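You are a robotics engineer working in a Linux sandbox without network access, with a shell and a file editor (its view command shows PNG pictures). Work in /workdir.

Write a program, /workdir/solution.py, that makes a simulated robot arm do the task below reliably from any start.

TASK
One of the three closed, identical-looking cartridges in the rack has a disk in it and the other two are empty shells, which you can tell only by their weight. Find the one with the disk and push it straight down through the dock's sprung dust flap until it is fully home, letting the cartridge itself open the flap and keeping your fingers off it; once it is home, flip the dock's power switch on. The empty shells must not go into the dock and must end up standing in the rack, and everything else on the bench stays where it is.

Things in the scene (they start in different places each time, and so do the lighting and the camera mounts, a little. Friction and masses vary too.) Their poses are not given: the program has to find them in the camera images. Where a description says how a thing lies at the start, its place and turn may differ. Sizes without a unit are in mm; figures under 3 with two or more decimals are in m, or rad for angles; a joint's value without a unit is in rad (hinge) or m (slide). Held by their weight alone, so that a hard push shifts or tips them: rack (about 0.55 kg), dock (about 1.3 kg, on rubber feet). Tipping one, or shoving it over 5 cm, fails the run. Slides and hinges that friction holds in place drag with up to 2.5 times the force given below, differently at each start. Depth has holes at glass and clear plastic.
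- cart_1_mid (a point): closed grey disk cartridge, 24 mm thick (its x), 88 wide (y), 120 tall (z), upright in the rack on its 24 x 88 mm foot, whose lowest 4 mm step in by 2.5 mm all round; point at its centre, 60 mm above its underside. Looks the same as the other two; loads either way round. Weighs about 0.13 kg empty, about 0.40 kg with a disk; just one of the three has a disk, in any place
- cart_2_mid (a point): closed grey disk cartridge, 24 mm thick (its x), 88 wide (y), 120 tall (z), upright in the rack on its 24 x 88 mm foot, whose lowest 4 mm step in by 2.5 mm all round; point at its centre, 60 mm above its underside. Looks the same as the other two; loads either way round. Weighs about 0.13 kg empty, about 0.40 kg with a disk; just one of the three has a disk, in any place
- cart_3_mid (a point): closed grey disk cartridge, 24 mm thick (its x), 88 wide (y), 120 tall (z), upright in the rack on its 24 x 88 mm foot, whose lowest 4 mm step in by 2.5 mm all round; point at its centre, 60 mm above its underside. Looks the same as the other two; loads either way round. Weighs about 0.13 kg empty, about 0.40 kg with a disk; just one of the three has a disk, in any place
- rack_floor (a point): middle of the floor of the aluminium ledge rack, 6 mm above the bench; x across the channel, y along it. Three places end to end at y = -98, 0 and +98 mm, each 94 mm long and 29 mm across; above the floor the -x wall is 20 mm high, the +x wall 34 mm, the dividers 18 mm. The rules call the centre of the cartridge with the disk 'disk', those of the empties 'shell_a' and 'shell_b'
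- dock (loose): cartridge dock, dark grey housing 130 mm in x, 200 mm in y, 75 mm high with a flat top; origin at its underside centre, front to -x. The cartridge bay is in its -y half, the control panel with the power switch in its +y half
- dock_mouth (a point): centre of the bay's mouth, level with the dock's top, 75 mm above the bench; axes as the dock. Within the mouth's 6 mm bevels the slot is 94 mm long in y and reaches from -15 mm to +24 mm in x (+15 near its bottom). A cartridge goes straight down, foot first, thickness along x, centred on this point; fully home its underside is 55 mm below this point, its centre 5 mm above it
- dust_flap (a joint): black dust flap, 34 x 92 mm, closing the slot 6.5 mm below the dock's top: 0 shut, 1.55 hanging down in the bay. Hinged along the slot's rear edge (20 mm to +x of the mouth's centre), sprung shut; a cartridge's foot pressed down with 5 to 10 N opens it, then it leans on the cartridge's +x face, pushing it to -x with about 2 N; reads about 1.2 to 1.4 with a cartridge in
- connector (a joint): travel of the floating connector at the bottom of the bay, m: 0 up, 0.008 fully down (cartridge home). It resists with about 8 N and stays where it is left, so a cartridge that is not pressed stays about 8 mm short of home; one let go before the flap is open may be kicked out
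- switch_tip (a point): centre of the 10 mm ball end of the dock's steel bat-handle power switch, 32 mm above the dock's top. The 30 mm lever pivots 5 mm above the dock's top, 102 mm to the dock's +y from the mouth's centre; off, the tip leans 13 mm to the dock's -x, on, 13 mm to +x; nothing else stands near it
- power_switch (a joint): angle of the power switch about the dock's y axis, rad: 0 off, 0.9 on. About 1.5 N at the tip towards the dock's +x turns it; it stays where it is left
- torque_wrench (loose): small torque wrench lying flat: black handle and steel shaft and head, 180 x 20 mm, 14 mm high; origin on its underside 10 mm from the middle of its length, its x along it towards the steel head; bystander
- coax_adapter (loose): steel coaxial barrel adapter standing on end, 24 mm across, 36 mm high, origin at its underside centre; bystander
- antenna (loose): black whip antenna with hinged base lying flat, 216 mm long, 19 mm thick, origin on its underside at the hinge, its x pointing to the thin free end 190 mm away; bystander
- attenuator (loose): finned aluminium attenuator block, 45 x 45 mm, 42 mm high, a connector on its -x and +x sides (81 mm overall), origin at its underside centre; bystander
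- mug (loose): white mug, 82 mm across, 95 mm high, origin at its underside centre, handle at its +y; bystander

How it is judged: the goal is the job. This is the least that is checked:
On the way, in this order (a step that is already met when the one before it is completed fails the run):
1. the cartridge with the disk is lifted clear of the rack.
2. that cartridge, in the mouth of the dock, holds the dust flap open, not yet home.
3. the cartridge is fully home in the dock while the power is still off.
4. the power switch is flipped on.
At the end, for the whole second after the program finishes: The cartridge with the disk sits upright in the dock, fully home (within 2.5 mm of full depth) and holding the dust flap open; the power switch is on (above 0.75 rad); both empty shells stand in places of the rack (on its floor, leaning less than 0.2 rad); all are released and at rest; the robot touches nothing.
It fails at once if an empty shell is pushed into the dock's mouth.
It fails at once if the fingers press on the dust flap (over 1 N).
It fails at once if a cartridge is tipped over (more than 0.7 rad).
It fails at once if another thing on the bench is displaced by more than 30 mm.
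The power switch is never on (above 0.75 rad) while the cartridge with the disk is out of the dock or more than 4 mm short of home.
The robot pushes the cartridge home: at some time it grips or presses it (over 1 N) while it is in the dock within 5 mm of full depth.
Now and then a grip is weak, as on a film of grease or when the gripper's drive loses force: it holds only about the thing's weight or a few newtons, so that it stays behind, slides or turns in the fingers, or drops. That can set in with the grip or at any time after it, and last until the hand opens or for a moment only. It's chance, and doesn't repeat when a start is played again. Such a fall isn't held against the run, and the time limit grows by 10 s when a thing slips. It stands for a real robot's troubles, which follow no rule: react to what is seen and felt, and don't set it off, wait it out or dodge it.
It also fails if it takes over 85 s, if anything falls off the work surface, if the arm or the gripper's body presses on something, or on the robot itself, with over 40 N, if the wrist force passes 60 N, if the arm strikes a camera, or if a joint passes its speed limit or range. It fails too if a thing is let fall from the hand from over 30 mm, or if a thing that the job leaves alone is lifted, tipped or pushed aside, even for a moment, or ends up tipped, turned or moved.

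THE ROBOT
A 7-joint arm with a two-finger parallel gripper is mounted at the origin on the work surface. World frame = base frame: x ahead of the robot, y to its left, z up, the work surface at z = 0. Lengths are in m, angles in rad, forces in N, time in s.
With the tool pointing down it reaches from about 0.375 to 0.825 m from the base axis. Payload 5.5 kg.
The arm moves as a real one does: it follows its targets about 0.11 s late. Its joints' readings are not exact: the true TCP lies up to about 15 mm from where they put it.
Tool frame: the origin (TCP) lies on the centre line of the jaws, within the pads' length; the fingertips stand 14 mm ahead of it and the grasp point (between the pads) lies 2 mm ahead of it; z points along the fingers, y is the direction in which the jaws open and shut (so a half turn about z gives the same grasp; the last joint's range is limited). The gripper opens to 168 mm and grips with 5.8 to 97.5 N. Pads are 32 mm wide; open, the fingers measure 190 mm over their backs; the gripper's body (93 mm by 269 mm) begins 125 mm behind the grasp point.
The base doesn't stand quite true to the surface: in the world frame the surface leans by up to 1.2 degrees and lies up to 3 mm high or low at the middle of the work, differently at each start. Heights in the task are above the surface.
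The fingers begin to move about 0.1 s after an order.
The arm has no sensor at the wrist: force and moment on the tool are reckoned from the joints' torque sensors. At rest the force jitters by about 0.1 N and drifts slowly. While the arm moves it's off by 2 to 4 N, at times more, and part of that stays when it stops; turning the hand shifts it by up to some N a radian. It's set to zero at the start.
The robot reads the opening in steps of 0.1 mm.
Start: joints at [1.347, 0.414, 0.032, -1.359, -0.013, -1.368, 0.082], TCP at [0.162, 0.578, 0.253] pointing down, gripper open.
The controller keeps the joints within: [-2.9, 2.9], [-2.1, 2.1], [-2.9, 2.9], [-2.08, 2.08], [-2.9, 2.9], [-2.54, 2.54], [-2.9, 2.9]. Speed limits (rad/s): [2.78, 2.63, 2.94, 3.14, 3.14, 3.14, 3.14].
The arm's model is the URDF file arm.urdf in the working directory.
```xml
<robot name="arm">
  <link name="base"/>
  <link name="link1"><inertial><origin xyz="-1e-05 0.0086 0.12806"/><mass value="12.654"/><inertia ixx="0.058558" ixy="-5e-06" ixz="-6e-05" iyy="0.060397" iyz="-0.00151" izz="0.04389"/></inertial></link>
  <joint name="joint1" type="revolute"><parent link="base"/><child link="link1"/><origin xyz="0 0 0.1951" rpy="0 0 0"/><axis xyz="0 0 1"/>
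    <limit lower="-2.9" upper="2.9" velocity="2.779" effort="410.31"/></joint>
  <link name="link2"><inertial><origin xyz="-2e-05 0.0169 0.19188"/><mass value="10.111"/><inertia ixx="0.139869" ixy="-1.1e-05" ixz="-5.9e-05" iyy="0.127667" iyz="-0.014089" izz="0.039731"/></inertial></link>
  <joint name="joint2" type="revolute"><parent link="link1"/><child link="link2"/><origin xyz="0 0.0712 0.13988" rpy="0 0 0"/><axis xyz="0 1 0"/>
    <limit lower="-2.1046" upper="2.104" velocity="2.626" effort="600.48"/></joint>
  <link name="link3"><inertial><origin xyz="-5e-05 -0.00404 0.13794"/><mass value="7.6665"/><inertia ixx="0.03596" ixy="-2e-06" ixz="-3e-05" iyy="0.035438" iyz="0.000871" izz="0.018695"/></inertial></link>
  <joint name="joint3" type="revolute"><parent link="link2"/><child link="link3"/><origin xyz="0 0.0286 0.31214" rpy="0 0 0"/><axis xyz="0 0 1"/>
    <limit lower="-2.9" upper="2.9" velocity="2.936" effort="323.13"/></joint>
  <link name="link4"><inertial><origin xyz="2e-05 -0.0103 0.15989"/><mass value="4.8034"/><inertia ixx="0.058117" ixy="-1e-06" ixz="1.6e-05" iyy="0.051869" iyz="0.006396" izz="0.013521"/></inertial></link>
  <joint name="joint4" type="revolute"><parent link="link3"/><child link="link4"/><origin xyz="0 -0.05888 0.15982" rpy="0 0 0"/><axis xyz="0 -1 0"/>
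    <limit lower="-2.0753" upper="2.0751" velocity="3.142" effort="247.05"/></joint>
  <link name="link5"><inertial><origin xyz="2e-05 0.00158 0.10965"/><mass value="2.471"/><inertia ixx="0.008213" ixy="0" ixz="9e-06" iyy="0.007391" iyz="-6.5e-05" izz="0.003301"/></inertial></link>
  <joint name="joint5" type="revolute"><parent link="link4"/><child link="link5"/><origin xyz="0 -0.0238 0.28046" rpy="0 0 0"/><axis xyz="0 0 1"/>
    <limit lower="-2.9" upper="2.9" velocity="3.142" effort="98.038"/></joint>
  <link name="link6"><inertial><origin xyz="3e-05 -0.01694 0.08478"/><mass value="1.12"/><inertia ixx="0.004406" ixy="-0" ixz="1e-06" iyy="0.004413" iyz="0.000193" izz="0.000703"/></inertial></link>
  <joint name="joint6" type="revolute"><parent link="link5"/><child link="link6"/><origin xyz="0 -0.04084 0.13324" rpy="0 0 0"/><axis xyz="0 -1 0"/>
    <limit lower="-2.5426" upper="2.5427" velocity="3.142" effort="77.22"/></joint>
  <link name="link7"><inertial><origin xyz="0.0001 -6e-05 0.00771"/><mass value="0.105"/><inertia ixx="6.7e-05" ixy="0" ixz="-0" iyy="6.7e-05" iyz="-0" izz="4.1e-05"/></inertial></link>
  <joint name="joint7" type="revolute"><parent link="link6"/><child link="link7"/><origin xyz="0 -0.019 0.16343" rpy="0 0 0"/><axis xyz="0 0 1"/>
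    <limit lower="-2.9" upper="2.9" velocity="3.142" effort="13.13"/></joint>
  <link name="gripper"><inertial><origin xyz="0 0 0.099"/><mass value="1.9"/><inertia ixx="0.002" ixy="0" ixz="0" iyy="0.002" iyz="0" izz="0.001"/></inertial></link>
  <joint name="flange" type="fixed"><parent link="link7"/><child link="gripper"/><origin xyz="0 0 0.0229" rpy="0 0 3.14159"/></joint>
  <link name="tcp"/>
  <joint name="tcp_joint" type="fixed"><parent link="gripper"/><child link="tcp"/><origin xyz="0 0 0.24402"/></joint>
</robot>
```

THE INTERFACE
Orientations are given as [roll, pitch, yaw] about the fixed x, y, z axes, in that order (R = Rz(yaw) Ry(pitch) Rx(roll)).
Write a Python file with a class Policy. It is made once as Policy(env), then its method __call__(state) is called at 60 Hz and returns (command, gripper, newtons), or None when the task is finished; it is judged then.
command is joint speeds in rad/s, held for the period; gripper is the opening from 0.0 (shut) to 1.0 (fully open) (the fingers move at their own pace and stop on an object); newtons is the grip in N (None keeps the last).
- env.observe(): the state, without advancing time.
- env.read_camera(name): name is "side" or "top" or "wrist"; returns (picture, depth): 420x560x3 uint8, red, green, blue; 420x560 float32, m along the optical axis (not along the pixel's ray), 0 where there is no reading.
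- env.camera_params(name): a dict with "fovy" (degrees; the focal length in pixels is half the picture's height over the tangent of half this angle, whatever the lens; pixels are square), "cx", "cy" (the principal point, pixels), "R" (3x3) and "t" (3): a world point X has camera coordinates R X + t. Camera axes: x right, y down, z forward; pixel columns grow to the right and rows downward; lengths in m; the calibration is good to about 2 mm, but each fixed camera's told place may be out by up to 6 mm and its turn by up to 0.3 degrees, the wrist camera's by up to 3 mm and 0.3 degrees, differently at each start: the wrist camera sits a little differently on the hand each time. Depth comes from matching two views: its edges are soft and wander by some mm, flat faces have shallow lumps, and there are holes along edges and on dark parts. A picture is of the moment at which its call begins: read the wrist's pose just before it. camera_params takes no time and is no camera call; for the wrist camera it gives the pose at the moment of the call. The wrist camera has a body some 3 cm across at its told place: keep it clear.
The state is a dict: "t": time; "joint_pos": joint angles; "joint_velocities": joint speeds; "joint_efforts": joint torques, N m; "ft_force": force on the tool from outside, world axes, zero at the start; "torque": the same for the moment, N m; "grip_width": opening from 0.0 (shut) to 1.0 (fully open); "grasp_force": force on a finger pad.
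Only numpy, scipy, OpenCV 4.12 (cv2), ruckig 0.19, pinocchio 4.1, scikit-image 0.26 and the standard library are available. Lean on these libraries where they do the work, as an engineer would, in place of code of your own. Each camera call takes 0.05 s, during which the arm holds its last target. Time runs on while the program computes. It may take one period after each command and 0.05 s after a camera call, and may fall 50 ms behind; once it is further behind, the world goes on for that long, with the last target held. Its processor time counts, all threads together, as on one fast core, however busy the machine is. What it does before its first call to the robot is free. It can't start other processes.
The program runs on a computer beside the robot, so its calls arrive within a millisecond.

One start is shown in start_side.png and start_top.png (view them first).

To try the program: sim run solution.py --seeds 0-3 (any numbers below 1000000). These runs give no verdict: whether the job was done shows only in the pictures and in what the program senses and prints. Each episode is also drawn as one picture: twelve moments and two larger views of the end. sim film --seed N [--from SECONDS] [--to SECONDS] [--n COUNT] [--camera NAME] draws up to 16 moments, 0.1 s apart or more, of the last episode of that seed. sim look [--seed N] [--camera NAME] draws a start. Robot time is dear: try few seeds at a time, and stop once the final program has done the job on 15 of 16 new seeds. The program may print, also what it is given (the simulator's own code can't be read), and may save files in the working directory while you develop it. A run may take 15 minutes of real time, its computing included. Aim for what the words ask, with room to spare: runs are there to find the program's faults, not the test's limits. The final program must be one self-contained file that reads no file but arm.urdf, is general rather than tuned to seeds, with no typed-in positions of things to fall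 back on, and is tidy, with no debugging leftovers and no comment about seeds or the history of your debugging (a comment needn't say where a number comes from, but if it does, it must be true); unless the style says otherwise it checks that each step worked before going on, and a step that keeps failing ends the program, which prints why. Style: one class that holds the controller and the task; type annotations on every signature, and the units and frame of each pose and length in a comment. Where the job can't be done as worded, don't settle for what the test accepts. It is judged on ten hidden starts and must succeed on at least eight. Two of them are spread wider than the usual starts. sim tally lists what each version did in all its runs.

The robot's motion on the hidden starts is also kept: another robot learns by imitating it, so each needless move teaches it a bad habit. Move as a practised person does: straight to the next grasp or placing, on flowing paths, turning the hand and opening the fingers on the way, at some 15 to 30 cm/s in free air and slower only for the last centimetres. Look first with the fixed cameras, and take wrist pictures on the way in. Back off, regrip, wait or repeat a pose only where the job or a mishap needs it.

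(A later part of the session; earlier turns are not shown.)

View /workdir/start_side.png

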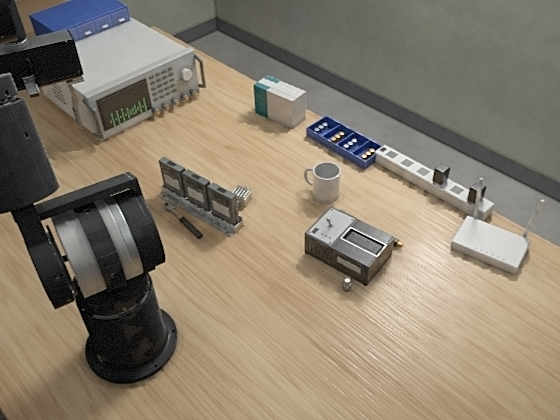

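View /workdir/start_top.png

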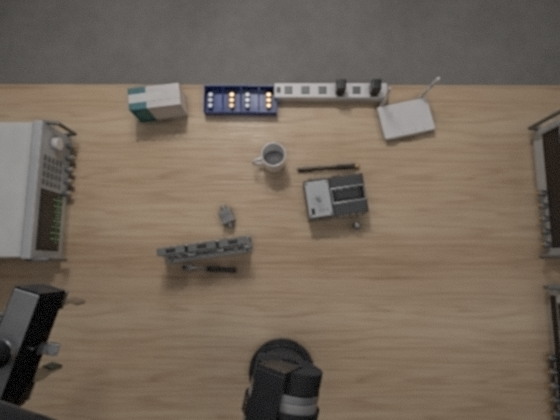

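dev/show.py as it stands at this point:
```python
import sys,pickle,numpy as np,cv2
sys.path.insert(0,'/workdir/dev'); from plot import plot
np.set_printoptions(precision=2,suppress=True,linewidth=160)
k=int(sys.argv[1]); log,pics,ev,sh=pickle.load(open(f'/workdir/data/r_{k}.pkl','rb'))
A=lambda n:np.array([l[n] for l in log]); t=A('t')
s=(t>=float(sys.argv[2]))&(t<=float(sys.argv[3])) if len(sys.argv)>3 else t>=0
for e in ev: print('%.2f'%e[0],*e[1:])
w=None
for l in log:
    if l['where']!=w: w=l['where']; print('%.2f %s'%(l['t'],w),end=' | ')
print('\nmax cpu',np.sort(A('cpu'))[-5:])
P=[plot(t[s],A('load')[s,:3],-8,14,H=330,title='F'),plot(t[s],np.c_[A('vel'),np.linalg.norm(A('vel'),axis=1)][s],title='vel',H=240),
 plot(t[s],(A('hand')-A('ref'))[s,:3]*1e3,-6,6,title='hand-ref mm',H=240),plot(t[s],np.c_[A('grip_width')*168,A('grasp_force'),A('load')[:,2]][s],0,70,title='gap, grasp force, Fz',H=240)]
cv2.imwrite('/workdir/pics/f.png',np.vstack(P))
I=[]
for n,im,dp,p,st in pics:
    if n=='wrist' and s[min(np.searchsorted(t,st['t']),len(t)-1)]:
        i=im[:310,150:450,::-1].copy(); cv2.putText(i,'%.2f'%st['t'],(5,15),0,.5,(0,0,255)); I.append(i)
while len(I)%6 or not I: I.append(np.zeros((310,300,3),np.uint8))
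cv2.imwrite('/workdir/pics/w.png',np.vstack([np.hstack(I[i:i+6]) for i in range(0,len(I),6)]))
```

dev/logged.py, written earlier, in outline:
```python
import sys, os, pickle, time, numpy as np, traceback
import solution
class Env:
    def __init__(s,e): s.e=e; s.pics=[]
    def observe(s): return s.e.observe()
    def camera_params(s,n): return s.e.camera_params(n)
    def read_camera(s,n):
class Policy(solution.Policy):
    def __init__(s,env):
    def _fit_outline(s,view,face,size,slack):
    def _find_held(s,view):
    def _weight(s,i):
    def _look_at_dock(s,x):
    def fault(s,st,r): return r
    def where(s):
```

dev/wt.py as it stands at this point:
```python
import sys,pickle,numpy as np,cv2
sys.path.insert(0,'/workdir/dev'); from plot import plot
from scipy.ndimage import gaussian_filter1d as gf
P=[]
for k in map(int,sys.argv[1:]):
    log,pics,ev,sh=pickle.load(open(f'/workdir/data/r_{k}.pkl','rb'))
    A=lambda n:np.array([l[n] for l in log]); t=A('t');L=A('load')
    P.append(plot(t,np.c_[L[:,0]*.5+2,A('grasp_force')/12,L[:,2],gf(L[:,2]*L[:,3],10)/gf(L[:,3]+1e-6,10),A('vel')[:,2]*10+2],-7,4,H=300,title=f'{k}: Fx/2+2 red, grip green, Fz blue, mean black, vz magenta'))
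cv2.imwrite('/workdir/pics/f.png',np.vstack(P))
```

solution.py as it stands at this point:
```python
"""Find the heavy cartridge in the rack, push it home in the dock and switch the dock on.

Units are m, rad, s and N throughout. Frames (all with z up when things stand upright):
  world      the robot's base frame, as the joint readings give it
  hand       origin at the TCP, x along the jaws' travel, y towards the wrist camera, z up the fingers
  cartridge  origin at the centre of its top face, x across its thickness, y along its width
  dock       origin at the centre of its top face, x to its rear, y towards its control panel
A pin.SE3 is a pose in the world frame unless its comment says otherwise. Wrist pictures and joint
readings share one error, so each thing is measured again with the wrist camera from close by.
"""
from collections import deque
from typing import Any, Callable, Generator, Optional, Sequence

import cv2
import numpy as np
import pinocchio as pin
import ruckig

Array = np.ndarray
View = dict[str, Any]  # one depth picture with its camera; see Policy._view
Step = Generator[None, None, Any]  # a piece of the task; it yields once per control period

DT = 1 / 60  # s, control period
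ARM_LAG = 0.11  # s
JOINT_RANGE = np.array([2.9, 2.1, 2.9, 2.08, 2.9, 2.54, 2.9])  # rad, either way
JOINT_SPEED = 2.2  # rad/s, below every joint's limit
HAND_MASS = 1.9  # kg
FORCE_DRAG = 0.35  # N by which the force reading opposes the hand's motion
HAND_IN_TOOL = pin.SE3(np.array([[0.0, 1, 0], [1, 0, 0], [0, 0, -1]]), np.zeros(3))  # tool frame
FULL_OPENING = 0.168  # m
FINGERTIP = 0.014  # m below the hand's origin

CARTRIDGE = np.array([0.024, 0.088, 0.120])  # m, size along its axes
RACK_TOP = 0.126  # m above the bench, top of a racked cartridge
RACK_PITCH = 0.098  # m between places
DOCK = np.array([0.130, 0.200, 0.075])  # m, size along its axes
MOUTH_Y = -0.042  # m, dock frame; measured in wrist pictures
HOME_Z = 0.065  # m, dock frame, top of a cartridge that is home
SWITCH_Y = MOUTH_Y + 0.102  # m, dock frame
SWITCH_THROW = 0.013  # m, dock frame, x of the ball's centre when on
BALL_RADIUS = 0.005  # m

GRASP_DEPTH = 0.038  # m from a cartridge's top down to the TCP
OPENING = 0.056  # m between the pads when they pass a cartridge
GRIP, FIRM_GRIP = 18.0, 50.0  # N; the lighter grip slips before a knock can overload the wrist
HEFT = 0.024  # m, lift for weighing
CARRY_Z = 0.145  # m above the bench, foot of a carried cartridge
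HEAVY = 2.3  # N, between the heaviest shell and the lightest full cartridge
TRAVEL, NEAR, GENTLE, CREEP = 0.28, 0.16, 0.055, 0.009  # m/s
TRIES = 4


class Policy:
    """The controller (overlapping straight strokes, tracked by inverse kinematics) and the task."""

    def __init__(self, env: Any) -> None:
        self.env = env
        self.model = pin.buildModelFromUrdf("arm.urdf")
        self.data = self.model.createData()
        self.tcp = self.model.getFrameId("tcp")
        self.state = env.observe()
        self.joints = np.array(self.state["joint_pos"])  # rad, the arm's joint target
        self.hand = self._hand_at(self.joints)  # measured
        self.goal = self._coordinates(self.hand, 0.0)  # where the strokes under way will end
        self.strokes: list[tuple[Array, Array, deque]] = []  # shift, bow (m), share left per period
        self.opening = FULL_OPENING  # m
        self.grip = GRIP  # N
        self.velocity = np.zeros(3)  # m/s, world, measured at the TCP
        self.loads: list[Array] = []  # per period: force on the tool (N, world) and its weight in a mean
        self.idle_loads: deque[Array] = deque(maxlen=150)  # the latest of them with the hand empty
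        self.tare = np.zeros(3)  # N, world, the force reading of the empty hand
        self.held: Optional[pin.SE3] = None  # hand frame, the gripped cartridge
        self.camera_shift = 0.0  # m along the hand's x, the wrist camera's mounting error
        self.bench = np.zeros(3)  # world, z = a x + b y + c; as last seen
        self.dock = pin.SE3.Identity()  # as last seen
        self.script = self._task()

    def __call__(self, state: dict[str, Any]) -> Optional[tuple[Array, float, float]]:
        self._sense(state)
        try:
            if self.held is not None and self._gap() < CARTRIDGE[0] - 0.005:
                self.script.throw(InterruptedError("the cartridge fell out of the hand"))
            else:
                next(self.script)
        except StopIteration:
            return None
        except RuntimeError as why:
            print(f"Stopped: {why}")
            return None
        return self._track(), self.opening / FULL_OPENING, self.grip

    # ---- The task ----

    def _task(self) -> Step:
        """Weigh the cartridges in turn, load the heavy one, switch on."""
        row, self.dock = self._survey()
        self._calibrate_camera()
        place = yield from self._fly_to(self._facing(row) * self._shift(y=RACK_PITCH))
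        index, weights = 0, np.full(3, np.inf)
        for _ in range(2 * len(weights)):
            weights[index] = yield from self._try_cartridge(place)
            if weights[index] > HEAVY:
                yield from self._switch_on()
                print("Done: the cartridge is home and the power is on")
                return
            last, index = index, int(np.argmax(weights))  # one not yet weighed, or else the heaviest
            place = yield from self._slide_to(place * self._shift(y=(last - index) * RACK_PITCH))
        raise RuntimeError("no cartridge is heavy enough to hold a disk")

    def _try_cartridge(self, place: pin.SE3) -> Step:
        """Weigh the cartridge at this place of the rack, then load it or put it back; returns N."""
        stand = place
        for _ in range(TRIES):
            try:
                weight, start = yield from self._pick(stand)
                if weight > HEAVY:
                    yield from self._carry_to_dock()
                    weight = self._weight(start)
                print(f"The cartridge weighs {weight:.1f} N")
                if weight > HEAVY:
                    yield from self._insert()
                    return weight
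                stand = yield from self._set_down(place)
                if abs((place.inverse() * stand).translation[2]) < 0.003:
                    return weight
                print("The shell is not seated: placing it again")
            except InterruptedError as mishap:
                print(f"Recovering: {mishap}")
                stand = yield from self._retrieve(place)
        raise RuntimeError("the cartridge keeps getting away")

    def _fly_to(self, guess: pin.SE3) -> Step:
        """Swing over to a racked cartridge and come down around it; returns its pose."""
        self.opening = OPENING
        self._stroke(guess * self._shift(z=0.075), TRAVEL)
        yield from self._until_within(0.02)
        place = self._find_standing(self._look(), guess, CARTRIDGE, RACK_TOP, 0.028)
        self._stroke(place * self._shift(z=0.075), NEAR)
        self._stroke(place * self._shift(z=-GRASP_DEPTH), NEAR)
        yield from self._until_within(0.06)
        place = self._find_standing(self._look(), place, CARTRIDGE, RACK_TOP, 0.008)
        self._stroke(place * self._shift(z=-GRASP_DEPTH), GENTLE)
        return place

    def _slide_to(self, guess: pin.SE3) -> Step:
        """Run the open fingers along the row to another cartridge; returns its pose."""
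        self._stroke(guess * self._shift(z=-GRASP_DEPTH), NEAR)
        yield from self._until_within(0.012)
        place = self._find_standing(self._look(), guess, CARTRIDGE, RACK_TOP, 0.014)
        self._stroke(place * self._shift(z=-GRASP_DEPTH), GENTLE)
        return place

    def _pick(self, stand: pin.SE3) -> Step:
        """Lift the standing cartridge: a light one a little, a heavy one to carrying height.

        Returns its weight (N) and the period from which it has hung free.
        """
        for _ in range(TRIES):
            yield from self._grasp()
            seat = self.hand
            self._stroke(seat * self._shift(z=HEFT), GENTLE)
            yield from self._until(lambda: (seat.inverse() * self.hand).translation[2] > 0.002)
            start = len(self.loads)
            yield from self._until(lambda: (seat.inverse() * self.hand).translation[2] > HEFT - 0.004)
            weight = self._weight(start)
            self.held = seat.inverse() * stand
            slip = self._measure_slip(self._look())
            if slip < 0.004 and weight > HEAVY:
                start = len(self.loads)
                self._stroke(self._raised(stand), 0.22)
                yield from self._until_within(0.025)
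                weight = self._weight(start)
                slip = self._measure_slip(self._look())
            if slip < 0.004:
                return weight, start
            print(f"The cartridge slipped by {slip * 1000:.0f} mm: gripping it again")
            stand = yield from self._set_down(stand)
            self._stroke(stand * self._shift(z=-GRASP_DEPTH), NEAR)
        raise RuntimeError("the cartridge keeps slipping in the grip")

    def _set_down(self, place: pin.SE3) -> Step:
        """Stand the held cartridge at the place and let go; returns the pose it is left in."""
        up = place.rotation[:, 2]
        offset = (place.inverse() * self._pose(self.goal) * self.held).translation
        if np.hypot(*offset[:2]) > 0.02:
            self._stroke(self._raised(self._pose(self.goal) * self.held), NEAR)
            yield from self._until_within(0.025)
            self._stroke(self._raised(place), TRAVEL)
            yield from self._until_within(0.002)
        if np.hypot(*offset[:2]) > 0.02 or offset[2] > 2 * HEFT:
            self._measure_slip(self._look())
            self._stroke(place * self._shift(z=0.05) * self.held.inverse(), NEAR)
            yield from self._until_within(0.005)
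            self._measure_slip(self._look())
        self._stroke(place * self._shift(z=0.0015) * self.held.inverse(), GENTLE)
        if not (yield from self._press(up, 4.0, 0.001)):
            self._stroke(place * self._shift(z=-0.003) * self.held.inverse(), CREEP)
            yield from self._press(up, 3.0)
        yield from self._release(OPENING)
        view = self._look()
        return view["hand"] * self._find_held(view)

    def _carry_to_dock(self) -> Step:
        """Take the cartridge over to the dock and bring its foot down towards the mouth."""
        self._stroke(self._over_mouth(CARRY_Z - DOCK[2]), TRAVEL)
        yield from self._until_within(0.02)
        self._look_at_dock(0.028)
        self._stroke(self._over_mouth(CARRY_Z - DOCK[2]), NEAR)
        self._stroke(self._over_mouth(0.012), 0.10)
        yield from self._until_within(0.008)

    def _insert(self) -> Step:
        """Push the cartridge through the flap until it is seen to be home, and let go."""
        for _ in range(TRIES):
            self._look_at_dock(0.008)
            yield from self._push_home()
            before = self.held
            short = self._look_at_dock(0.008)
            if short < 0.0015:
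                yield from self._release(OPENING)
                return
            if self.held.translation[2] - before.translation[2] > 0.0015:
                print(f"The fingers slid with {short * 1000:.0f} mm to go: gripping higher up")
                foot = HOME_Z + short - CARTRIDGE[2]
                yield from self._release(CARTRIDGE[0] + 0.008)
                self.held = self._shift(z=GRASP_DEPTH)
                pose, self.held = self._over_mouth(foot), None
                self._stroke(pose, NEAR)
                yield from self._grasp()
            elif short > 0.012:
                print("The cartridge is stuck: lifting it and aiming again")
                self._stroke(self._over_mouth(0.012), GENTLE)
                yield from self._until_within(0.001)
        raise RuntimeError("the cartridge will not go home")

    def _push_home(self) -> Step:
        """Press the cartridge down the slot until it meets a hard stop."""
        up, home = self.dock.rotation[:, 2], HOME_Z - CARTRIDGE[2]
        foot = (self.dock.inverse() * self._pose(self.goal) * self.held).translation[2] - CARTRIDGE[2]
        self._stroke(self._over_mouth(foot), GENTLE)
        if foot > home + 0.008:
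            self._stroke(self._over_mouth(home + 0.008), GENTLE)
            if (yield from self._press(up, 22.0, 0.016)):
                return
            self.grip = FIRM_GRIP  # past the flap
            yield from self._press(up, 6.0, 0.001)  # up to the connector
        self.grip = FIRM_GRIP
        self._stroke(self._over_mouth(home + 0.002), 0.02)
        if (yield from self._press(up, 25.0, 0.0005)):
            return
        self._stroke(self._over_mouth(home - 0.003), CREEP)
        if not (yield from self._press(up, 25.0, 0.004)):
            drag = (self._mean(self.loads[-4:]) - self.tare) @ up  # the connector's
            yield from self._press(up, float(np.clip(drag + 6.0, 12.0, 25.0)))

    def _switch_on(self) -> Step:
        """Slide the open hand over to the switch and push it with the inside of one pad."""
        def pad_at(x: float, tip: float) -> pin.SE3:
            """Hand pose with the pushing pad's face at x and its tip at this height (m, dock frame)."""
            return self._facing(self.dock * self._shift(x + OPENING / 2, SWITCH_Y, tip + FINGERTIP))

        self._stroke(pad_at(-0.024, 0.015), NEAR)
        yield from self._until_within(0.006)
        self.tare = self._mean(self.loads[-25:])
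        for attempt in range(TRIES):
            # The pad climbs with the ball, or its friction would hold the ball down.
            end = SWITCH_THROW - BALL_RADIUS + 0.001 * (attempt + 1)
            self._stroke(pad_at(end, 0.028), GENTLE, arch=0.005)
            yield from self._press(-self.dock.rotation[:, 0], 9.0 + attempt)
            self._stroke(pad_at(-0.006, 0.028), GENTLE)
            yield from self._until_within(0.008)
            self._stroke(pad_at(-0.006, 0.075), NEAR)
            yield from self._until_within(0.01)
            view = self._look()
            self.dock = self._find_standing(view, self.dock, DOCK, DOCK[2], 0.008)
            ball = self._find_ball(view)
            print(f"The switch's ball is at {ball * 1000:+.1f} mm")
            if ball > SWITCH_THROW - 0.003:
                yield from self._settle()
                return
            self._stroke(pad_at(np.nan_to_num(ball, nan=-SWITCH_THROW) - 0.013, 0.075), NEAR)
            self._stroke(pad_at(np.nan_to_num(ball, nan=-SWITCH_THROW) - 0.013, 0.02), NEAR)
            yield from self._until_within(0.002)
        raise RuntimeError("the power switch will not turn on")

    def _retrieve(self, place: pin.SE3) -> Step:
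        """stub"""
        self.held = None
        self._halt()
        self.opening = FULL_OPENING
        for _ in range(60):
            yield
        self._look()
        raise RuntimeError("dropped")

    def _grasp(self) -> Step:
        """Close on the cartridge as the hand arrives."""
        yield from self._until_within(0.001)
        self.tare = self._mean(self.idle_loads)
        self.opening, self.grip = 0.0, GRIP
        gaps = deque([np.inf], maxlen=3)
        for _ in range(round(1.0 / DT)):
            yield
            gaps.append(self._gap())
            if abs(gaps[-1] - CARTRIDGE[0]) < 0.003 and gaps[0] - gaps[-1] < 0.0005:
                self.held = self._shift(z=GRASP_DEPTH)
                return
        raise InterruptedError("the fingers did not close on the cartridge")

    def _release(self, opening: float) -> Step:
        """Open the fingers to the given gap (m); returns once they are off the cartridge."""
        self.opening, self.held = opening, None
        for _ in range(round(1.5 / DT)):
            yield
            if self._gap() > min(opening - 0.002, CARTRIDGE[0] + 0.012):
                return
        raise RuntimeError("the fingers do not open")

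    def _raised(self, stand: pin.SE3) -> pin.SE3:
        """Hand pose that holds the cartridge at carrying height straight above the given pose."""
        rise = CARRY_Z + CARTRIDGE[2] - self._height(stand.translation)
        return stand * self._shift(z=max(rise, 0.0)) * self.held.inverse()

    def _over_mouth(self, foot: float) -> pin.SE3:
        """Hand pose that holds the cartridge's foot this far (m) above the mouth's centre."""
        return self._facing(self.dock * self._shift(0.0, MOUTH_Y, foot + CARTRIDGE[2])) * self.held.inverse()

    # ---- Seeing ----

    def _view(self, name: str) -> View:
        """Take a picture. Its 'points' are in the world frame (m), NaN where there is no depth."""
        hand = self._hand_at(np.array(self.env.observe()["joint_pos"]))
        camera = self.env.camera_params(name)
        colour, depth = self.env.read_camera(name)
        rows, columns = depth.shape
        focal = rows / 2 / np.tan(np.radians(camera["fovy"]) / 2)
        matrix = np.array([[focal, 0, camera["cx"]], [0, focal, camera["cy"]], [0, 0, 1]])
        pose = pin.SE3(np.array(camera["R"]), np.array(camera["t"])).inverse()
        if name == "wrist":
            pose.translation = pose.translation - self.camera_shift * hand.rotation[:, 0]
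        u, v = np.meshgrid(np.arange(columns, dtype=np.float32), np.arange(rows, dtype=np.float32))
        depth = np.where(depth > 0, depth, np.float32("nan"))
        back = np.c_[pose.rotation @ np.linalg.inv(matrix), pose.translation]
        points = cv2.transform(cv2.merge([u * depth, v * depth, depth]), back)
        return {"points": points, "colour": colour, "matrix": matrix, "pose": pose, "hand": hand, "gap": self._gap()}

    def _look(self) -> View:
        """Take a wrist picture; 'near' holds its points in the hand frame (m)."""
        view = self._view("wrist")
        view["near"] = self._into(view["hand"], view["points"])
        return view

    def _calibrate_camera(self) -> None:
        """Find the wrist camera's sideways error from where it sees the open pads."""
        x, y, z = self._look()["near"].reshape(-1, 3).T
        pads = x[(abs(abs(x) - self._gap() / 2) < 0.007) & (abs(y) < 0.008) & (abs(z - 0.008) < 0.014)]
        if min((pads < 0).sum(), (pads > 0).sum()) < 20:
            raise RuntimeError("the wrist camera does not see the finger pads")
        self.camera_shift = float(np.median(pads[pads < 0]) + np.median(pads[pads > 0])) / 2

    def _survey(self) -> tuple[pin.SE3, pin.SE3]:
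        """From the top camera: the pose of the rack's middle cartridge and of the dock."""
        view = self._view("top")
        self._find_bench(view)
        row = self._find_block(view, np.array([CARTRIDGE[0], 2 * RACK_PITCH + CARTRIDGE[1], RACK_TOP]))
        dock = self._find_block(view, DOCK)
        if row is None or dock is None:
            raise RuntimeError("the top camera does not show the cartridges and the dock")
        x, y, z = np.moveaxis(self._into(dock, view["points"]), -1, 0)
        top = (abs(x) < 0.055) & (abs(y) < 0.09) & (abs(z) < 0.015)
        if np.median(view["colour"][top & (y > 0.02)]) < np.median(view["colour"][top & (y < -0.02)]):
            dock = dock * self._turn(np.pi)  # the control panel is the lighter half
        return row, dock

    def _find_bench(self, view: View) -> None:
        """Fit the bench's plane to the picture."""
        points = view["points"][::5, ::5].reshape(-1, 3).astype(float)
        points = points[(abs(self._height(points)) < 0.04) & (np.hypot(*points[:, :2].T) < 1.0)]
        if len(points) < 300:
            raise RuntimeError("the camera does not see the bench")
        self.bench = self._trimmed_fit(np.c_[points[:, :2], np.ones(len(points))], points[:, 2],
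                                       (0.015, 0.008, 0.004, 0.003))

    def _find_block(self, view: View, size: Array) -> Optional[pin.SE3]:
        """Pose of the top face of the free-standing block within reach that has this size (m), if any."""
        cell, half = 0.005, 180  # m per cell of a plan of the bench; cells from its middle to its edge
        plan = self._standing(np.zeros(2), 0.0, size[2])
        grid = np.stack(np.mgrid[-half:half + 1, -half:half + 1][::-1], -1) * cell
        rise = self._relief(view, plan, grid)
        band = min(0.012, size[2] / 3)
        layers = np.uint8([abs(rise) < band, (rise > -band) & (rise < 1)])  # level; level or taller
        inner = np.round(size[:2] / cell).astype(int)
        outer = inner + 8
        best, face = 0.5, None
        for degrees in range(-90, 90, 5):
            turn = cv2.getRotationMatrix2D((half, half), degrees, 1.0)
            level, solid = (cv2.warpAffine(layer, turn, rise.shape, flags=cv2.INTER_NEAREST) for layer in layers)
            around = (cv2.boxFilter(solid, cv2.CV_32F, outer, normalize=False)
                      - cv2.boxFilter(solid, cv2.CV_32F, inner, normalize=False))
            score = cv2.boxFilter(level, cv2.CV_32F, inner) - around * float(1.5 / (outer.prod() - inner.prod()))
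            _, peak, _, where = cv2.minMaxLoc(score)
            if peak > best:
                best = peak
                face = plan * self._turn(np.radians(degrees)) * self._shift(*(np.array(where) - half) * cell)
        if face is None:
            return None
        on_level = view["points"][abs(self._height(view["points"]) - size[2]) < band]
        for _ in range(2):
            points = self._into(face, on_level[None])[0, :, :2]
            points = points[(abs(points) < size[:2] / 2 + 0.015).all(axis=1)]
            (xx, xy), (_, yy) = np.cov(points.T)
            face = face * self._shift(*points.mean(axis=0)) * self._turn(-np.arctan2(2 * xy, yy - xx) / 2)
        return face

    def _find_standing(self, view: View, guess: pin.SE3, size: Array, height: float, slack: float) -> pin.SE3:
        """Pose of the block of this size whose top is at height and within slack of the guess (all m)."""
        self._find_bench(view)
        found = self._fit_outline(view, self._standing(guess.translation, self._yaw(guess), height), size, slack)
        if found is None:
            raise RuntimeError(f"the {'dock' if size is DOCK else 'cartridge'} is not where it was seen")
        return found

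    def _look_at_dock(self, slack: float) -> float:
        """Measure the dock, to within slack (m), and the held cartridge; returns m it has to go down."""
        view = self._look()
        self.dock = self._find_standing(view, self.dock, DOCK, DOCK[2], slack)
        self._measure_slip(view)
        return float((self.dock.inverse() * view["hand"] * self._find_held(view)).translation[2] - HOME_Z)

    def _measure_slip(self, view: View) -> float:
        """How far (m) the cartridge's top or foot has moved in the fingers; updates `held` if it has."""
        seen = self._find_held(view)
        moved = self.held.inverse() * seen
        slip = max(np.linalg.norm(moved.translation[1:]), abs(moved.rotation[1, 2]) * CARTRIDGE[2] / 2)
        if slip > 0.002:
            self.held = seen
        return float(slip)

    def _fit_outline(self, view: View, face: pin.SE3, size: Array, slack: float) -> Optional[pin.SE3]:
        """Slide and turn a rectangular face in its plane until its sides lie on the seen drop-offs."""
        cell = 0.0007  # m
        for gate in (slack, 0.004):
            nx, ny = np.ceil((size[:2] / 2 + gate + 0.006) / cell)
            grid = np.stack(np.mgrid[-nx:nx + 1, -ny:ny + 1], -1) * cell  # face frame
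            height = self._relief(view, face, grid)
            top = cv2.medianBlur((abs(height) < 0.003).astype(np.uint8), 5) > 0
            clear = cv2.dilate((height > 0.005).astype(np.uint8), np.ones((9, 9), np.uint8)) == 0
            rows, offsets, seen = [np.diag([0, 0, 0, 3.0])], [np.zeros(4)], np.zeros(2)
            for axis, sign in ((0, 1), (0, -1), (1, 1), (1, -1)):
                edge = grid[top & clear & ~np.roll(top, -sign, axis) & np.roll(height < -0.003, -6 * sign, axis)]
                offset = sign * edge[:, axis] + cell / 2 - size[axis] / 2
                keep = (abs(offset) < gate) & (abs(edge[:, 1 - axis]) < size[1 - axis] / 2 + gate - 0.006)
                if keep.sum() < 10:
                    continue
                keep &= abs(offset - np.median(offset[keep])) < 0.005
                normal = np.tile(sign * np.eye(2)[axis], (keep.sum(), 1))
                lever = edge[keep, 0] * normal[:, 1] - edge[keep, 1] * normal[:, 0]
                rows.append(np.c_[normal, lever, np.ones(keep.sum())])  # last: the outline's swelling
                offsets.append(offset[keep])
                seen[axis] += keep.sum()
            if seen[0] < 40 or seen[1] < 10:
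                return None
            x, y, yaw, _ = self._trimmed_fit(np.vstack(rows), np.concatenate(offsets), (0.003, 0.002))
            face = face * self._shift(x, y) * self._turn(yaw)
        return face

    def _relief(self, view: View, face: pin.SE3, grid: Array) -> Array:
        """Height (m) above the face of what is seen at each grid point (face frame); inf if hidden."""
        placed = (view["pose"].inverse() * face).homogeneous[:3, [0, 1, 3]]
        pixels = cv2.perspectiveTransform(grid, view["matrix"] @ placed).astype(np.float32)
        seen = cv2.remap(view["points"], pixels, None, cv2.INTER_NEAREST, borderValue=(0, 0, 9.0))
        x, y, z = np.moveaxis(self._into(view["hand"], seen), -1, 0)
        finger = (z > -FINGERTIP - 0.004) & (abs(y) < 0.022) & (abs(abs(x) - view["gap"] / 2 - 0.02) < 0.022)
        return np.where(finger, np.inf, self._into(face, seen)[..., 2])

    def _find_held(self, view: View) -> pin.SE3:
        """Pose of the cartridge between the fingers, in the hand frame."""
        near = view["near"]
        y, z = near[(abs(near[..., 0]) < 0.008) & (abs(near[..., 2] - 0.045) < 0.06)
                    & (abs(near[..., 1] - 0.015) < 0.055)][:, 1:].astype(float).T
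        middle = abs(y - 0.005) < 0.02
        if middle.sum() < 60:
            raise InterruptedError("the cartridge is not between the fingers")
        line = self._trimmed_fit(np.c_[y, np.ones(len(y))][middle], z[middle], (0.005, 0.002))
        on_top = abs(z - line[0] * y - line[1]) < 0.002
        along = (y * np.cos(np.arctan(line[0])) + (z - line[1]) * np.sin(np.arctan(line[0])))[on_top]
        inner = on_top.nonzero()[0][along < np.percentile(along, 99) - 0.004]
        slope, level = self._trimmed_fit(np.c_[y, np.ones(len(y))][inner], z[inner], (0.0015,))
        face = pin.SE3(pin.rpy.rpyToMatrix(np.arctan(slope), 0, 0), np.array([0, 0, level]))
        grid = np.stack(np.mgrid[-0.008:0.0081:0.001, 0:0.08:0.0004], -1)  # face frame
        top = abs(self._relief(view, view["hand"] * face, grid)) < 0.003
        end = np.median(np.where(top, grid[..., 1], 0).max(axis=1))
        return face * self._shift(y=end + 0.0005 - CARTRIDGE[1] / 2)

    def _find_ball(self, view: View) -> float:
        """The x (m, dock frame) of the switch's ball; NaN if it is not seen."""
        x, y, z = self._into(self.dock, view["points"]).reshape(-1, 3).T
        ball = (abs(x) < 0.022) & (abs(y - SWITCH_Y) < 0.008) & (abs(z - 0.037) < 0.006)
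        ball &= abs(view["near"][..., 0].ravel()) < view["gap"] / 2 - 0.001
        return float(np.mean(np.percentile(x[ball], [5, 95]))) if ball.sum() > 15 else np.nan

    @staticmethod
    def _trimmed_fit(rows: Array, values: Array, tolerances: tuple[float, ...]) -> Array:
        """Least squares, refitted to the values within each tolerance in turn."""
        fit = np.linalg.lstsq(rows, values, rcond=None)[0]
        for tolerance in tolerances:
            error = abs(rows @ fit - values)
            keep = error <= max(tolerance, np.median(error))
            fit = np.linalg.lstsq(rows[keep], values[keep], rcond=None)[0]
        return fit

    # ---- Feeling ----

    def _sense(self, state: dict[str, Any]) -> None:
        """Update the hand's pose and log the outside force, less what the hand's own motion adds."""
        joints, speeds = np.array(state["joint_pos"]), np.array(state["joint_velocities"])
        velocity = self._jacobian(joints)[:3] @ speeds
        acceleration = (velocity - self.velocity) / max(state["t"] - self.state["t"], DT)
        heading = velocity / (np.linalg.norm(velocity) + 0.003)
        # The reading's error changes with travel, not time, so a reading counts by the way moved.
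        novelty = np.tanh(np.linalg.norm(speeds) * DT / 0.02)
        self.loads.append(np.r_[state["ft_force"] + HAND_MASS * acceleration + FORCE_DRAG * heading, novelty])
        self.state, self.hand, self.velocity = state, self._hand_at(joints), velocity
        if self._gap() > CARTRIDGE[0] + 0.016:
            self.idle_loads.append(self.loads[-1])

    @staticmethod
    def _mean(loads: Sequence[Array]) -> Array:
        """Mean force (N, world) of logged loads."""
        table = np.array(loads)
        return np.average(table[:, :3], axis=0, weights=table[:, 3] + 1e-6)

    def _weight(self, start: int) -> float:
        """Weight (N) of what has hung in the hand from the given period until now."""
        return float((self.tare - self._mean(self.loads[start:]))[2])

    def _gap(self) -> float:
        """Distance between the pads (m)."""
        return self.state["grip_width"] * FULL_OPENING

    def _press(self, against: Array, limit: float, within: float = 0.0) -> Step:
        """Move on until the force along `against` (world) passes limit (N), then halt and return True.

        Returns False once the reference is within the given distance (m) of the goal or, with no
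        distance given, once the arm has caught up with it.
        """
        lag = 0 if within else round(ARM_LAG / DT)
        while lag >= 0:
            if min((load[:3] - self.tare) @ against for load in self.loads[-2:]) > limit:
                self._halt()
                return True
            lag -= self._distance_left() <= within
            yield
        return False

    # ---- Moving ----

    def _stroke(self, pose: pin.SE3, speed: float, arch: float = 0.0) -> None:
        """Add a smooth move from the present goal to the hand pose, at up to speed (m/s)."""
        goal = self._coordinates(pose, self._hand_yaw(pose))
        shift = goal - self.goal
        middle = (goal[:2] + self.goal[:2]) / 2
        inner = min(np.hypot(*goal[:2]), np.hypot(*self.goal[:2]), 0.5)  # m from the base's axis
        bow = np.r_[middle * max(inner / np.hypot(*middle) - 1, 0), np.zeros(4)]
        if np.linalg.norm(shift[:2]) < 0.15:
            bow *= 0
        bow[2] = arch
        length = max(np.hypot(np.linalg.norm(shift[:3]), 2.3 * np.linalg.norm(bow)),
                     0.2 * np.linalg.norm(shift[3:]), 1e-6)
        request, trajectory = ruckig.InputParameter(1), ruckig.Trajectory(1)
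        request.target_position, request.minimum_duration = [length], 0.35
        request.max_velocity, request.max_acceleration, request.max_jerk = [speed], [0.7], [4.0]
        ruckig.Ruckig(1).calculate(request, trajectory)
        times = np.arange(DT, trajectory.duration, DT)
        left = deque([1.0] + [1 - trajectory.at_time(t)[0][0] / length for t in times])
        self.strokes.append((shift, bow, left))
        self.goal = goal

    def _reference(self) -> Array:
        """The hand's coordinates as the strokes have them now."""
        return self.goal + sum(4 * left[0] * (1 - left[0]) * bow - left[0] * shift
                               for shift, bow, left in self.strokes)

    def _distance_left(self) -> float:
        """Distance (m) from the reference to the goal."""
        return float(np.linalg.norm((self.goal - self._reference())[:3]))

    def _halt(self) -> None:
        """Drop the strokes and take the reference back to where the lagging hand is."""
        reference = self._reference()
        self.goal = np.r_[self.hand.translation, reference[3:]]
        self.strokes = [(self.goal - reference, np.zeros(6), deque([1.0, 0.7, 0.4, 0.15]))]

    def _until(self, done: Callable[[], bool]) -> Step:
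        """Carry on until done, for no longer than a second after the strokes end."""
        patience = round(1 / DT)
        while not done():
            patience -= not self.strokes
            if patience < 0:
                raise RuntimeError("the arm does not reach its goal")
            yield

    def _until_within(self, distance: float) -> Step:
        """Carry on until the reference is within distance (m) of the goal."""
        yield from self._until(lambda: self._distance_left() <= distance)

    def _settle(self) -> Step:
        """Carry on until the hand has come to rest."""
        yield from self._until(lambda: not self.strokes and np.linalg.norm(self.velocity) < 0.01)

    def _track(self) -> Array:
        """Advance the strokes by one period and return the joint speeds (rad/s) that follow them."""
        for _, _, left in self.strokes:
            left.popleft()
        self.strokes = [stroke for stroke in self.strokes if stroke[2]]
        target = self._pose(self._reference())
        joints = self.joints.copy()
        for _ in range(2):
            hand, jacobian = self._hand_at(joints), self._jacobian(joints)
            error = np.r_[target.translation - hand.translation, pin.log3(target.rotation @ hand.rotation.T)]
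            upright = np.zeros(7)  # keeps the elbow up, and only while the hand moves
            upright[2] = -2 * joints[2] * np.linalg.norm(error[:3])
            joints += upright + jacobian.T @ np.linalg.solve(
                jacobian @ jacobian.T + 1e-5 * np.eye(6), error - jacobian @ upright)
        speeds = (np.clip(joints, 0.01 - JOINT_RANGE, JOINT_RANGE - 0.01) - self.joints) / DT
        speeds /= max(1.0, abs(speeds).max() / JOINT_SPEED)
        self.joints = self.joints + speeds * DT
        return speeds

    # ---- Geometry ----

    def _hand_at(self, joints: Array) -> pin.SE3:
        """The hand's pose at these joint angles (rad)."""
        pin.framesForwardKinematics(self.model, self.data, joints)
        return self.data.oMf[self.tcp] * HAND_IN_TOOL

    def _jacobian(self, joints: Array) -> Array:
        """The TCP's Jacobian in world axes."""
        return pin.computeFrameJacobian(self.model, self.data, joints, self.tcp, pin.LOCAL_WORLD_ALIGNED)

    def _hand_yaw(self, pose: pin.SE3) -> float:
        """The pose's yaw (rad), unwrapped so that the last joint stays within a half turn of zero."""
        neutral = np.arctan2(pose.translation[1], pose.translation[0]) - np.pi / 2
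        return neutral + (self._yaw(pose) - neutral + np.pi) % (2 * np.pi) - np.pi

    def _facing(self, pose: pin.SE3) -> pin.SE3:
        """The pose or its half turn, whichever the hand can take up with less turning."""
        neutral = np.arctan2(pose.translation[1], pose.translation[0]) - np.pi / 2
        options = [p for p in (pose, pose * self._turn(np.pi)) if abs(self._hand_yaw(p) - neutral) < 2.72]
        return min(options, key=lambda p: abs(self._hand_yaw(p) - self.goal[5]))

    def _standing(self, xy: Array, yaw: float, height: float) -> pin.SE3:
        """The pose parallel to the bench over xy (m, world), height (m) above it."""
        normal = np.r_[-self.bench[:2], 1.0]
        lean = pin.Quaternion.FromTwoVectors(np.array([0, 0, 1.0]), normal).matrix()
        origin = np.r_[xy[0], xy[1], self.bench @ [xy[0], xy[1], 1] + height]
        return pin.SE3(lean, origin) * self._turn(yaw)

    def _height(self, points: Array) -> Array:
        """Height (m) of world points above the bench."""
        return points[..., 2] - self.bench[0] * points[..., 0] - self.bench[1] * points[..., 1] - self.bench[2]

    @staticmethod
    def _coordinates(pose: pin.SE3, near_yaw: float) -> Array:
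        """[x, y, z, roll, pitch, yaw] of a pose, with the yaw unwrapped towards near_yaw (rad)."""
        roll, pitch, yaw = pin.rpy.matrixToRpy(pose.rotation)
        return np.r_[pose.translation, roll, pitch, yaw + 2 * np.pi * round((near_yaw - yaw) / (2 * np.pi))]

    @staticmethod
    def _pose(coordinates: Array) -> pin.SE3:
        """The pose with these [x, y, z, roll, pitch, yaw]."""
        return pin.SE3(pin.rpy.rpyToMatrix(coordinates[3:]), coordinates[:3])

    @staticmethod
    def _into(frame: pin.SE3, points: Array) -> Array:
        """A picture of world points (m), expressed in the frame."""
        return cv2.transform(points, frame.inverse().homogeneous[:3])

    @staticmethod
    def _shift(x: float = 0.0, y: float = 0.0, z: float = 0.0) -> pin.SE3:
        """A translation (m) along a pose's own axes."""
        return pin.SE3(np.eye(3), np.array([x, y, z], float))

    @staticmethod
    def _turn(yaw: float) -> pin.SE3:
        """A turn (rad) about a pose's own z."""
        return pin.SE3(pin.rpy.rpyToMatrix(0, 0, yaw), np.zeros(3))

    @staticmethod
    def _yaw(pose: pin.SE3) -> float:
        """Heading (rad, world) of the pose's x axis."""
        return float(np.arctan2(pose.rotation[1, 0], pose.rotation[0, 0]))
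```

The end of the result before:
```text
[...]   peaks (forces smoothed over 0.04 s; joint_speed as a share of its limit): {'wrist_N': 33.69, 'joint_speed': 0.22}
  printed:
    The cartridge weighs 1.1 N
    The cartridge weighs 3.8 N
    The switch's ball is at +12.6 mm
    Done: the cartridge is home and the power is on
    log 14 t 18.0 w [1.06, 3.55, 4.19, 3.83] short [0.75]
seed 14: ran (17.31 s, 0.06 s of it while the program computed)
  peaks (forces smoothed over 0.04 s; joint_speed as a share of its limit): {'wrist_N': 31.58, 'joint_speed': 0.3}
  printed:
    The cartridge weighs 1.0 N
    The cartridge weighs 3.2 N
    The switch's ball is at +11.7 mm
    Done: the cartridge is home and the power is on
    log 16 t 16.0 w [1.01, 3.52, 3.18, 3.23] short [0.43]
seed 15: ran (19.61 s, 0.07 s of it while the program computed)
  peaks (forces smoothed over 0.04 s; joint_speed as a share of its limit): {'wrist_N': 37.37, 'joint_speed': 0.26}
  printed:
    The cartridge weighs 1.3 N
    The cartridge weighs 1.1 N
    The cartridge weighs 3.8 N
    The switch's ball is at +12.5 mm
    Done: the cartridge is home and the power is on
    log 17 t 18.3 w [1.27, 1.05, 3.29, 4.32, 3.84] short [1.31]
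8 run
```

```bash
cd /workdir; python3 dev/show.py 17 4 18.3
```

View /workdir/pics/f.png

```text
2.02 fit 0.024 [ -2.1  -11.41] 0.8219914684098542
2.61 fit 0.024 [0.   1.49] -0.22506705827764475
4.04 weight 1.27
4.04 held [ 0.    0.9  39.58 -0.16]
5.04 held [ 0.    0.9  39.77 -0.38]
5.84 fit 0.024 [-1.21  1.6 ] -0.0429534852410932
6.94 weight 1.05
6.94 held [ 0.   -0.7  38.15 -0.15]
8.19 held [ 0.   36.1  38.26 -0.35]
9.01 fit 0.024 [-1.72  1.15] -0.4195216874401703
10.21 weight 3.29
10.21 held [ 0.   -0.7  38.15 -0.21]
10.93 weight 4.32
10.93 held [ 0.   -0.7  38.13 -0.26]
12.46 fit 0.13 [-10.1   -5.28] -0.6524966401689586
12.46 held [ 0.   -0.7  38.14 -0.23]
12.46 held [ 0.   -0.7  38.14 -0.23]
12.46 short 136.05
13.18 weight 3.84
13.18 fit 0.13 [0.  1.3] -0.33922291019065565
13.18 held [ 0.   -0.7  38.11 -0.23]
13.18 held [ 0.   -0.7  38.11 -0.23]
13.18 short 84.93
15.11 fit 0.13 [0.53 0.07] -0.21750890814539117
15.11 held [ 0.   -0.7  38.19 -0.22]
15.11 held [ 0.   -0.7  38.19 -0.22]
15.11 short 1.31
17.98 fit 0.13 [ 0.14 -1.33] 0.37643811095487417
0.00 _fly_to/_until_within/_until | 2.61 _try_cartridge/_pick/_grasp/_until_within/_until | 3.12 _try_cartridge/_pick/_grasp | 3.46 _try_cartridge/_pick/_until | 4.04 _try_cartridge/_set_down/_press | 4.84 _try_cartridge/_set_down/_release | 5.04 _slide_to/_until_within/_until | 5.84 _try_cartridge/_pick/_grasp/_until_within/_until | 6.03 _try_cartridge/_pick/_grasp | 6.36 _try_cartridge/_pick/_until | 6.94 _try_cartridge/_set_down/_press | 7.99 _try_cartridge/_set_down/_release | 8.19 _slide_to/_until_within/_until | 9.01 _try_cartridge/_pick/_grasp/_until_within/_until | 9.28 _try_cartridge/_pick/_grasp | 9.61 _try_cartridge/_pick/_until | 10.21 _try_cartridge/_pick/_until_within/_until | 10.93 _try_cartridge/_carry_to_dock/_until_within/_until | 13.18 _try_cartridge/_insert/_push_home/_press | 15.11 _try_cartridge/_insert/_release | 15.36 _switch_on/_until_within/_until | 16.19 _switch_on/_press | 17.24 _switch_on/_until_within/_until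 | 17.98 _switch_on/_settle/_until | 18.31  | 
max cpu [0.03 0.03 0.03 0.03 0.18]
```

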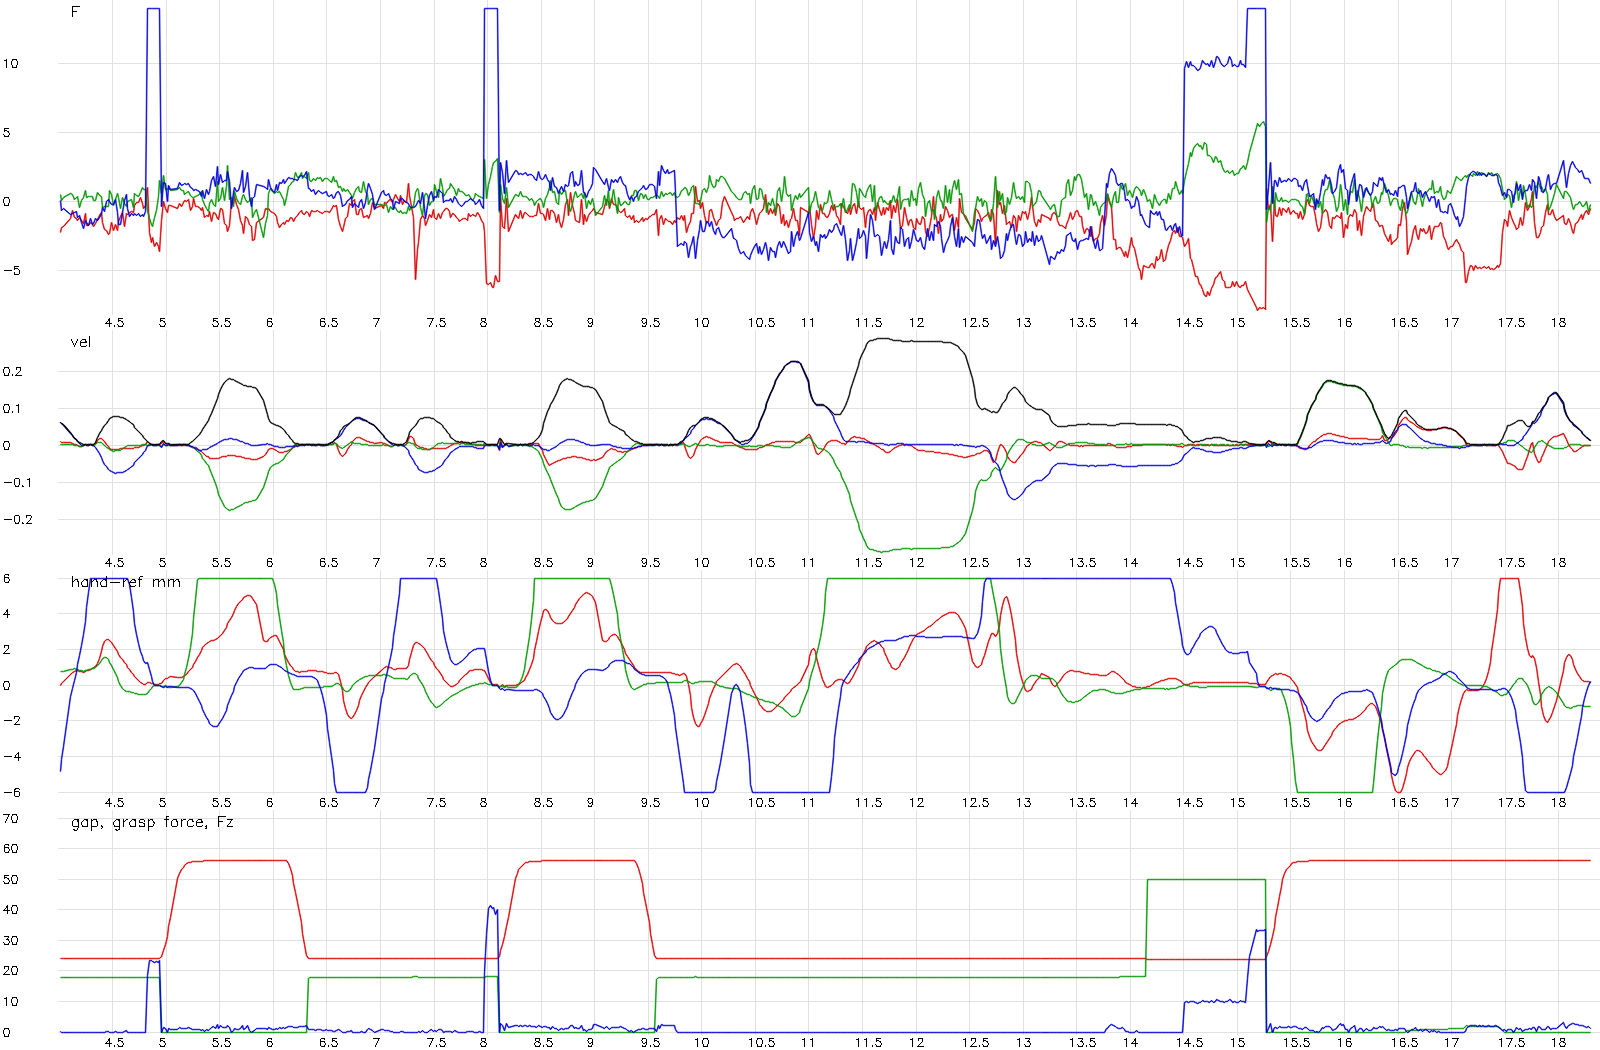

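```bash
cd /workdir; cat > dev/ed.py <<'E'
class Ed:
    def __init__(s,p='/workdir/solution.py'): s.p=p; s.s=open(p).read()
    def rep(s,a,b):
        assert s.s.count(a)==1,(a,s.s.count(a)); s.s=s.s.replace(a,b)
    def between(s,a,b,new):
        i=s.s.index(a); j=s.s.index(b,i); s.s=s.s[:i]+new+s.s[j:]
    def save(s): open(s.p,'w').write(s.s)
E
PYTHONPATH=dev python3 - <<'E'
from ed import Ed
e=Ed()
e.rep("GRIP, FIRM_GRIP = 18.0, 50.0  # N; the lighter grip slips before a knock can overload the wrist","LOOSE_GRIP, GRIP, FIRM_GRIP = 7.0, 18.0, 40.0  # N; the lighter grips slide rather than press hard")
e.rep("0.055, 0.009","0.055, 0.006")
e.between("        self._stroke(place * self._shift(z=0.0015)","        yield from self._release(OPENING)",'''        self._stroke(place * self.held.inverse(), GENTLE)
        if not (yield from self._press(up, 4.0, 0.006)):
            self.grip = LOOSE_GRIP
            yield from self._press(up, 4.0, 0.0002)
''')
e.between("        gaps = deque(","    def _raised(",'''        yield from self._until(lambda: self._gap() < CARTRIDGE[0] + 0.002)
        self.held = self._shift(z=GRASP_DEPTH)

    def _release(self, opening: float) -> Step:
        """Open the fingers to the given gap (m); returns once they are off the cartridge."""
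        self.opening, self.held = opening, None
        yield from self._until(lambda: self._gap() > CARTRIDGE[0] + 0.005)

''')
e.rep('"the arm does not reach its goal"','"the arm or the fingers are blocked"')
e.rep('''            yield from self._push_home()
            before = self.held
            short = self._look_at_dock(0.008)
            if short < 0.0015:
''','''            stopped = yield from self._push_home()
            before = self.held
            short = self._look_at_dock(0.008)
            if short < (0.0022 if stopped else 0.0012):
''')
e.rep('''until it meets a hard stop."""''','''until it meets a hard stop; returns whether it met one."""''')
e.rep('''0.016)):
                return
''','''0.016)):
                return True
''')
e.between("        self._stroke(self._over_mouth(home + 0.002), 0.02)","    def _switch_on",'''        self._stroke(self._over_mouth(home + 0.0015), 0.018)
        if (yield from self._press(up, 25.0, 0.0005)):
            return True
        drag = (self._mean(self.loads[-4:]) - self.tare) @ up  # the connector's
        self._stroke(self._over_mouth(home - 0.002), CREEP)
        return (yield from self._press(up, float(np.clip(drag + 6.0, 12.0, 25.0))))

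''')
e.between("        grid = np.stack(np.mgrid[-0.008","        return face * self._shift(y=end",'''        grid = np.stack(np.mgrid[-0.008:0.0081:0.001, 0.015:0.08:0.0005], -1)  # face frame
        top = (abs(self._relief(view, view["hand"] * face, grid)) < 0.003).astype(np.uint8)
        end = grid[0, np.argmin(top.mean(axis=0) > 0.4), 1]
''')
e.rep("y=end + 0.0005 - CARTRIDGE[1] / 2","y=end - CARTRIDGE[1] / 2")
e.save()
E
cat > dev/fault.py <<'E'
import sys,os,json,numpy as np
sys.path.insert(0,'/workdir/dev'); import logged
class Policy(logged.Policy):
    """cfg: list of [where-substring, delay, kind, duration]; chosen by claiming a lock file"""
    def __init__(s,env):
        super().__init__(env); L=json.load(open('/workdir/dev/faults.json')); s.t0=None; s.over=False
        for i,c in enumerate(L):
            try: os.mkdir(f'/workdir/data/lock_{i}'); s.c=c; break
            except FileExistsError: pass
        print('FAULT',s.c)
    def fault(s,st,r):
        w,delay,kind,dur=s.c
        if s.t0 is None and w in s.where() and s.held is not None: s.t0=st['t']+delay
        if s.t0 is None or s.over or st['t']<s.t0: return r
        if st['t']>s.t0+dur or s.opening>0: s.over=True; return r
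        if kind=='weak': return r[0],r[1],5.8
        return r[0],.0246/.168,r[2]
E
cat > dev/rf.sh <<'E'
#!/bin/bash
cd /workdir; rm -rf data/lock_*; echo "$2" > dev/faults.json; sim run dev/fault.py --seeds $1
E
chmod +x dev/rf.sh; dev/rf.sh 0,3,4,10 '[["_carry",0.3,"open",0.3],["_carry",0.6,"open",0.3],["_carry",0.9,"open",0.3],["_pick",0.95,"open",0.3]]'
```

```text
seed 0: ran (8.9 s)
  peaks (forces smoothed over 0.04 s; joint_speed as a share of its limit): {'wrist_N': 7.14, 'joint_speed': 0.22}
  printed:
    FAULT ['_carry', 0.9, 'open', 0.3]
    Recovering: the cartridge fell out of the hand
    Stopped: dropped
    log 21 t 7.5 w [5.07, 4.41] short []
seed 3: ran (9.77 s, 0.09 s of it while the program computed)
  peaks (forces smoothed over 0.04 s; joint_speed as a share of its limit): {'wrist_N': 8.05, 'joint_speed': 0.24}
  printed:
    FAULT ['_carry', 0.6, 'open', 0.3]
    Recovering: the cartridge fell out of the hand
    Stopped: dropped
    log 20 t 8.4 w [4.26, 4.07] short []
seed 4: ran (7.67 s)
  peaks (forces smoothed over 0.04 s; joint_speed as a share of its limit): {'wrist_N': 8.68, 'joint_speed': 0.17}
  printed:
    FAULT ['_carry', 0.3, 'open', 0.3]
    Recovering: the cartridge fell out of the hand
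    Stopped: dropped
    log 19 t 6.3 w [4.11, 4.64] short []
seed 10: ran (7.17 s)
  peaks (forces smoothed over 0.04 s; joint_speed as a share of its limit): {'wrist_N': 6.51, 'joint_speed': 0.18}
  printed:
    FAULT ['_pick', 0.95, 'open', 0.3]
    Recovering: the cartridge is not between the fingers
    Stopped: dropped
    log 18 t 5.8 w [4.51, 1.84] short []
seed 0 drawn, picture: /workdir/pics/film_32_0.png
seed 3 drawn, picture: /workdir/pics/film_32_3.png
seed 4 drawn, picture: /workdir/pics/film_32_4.png
seed 10 drawn, picture: /workdir/pics/film_32_10.png
4 run
```

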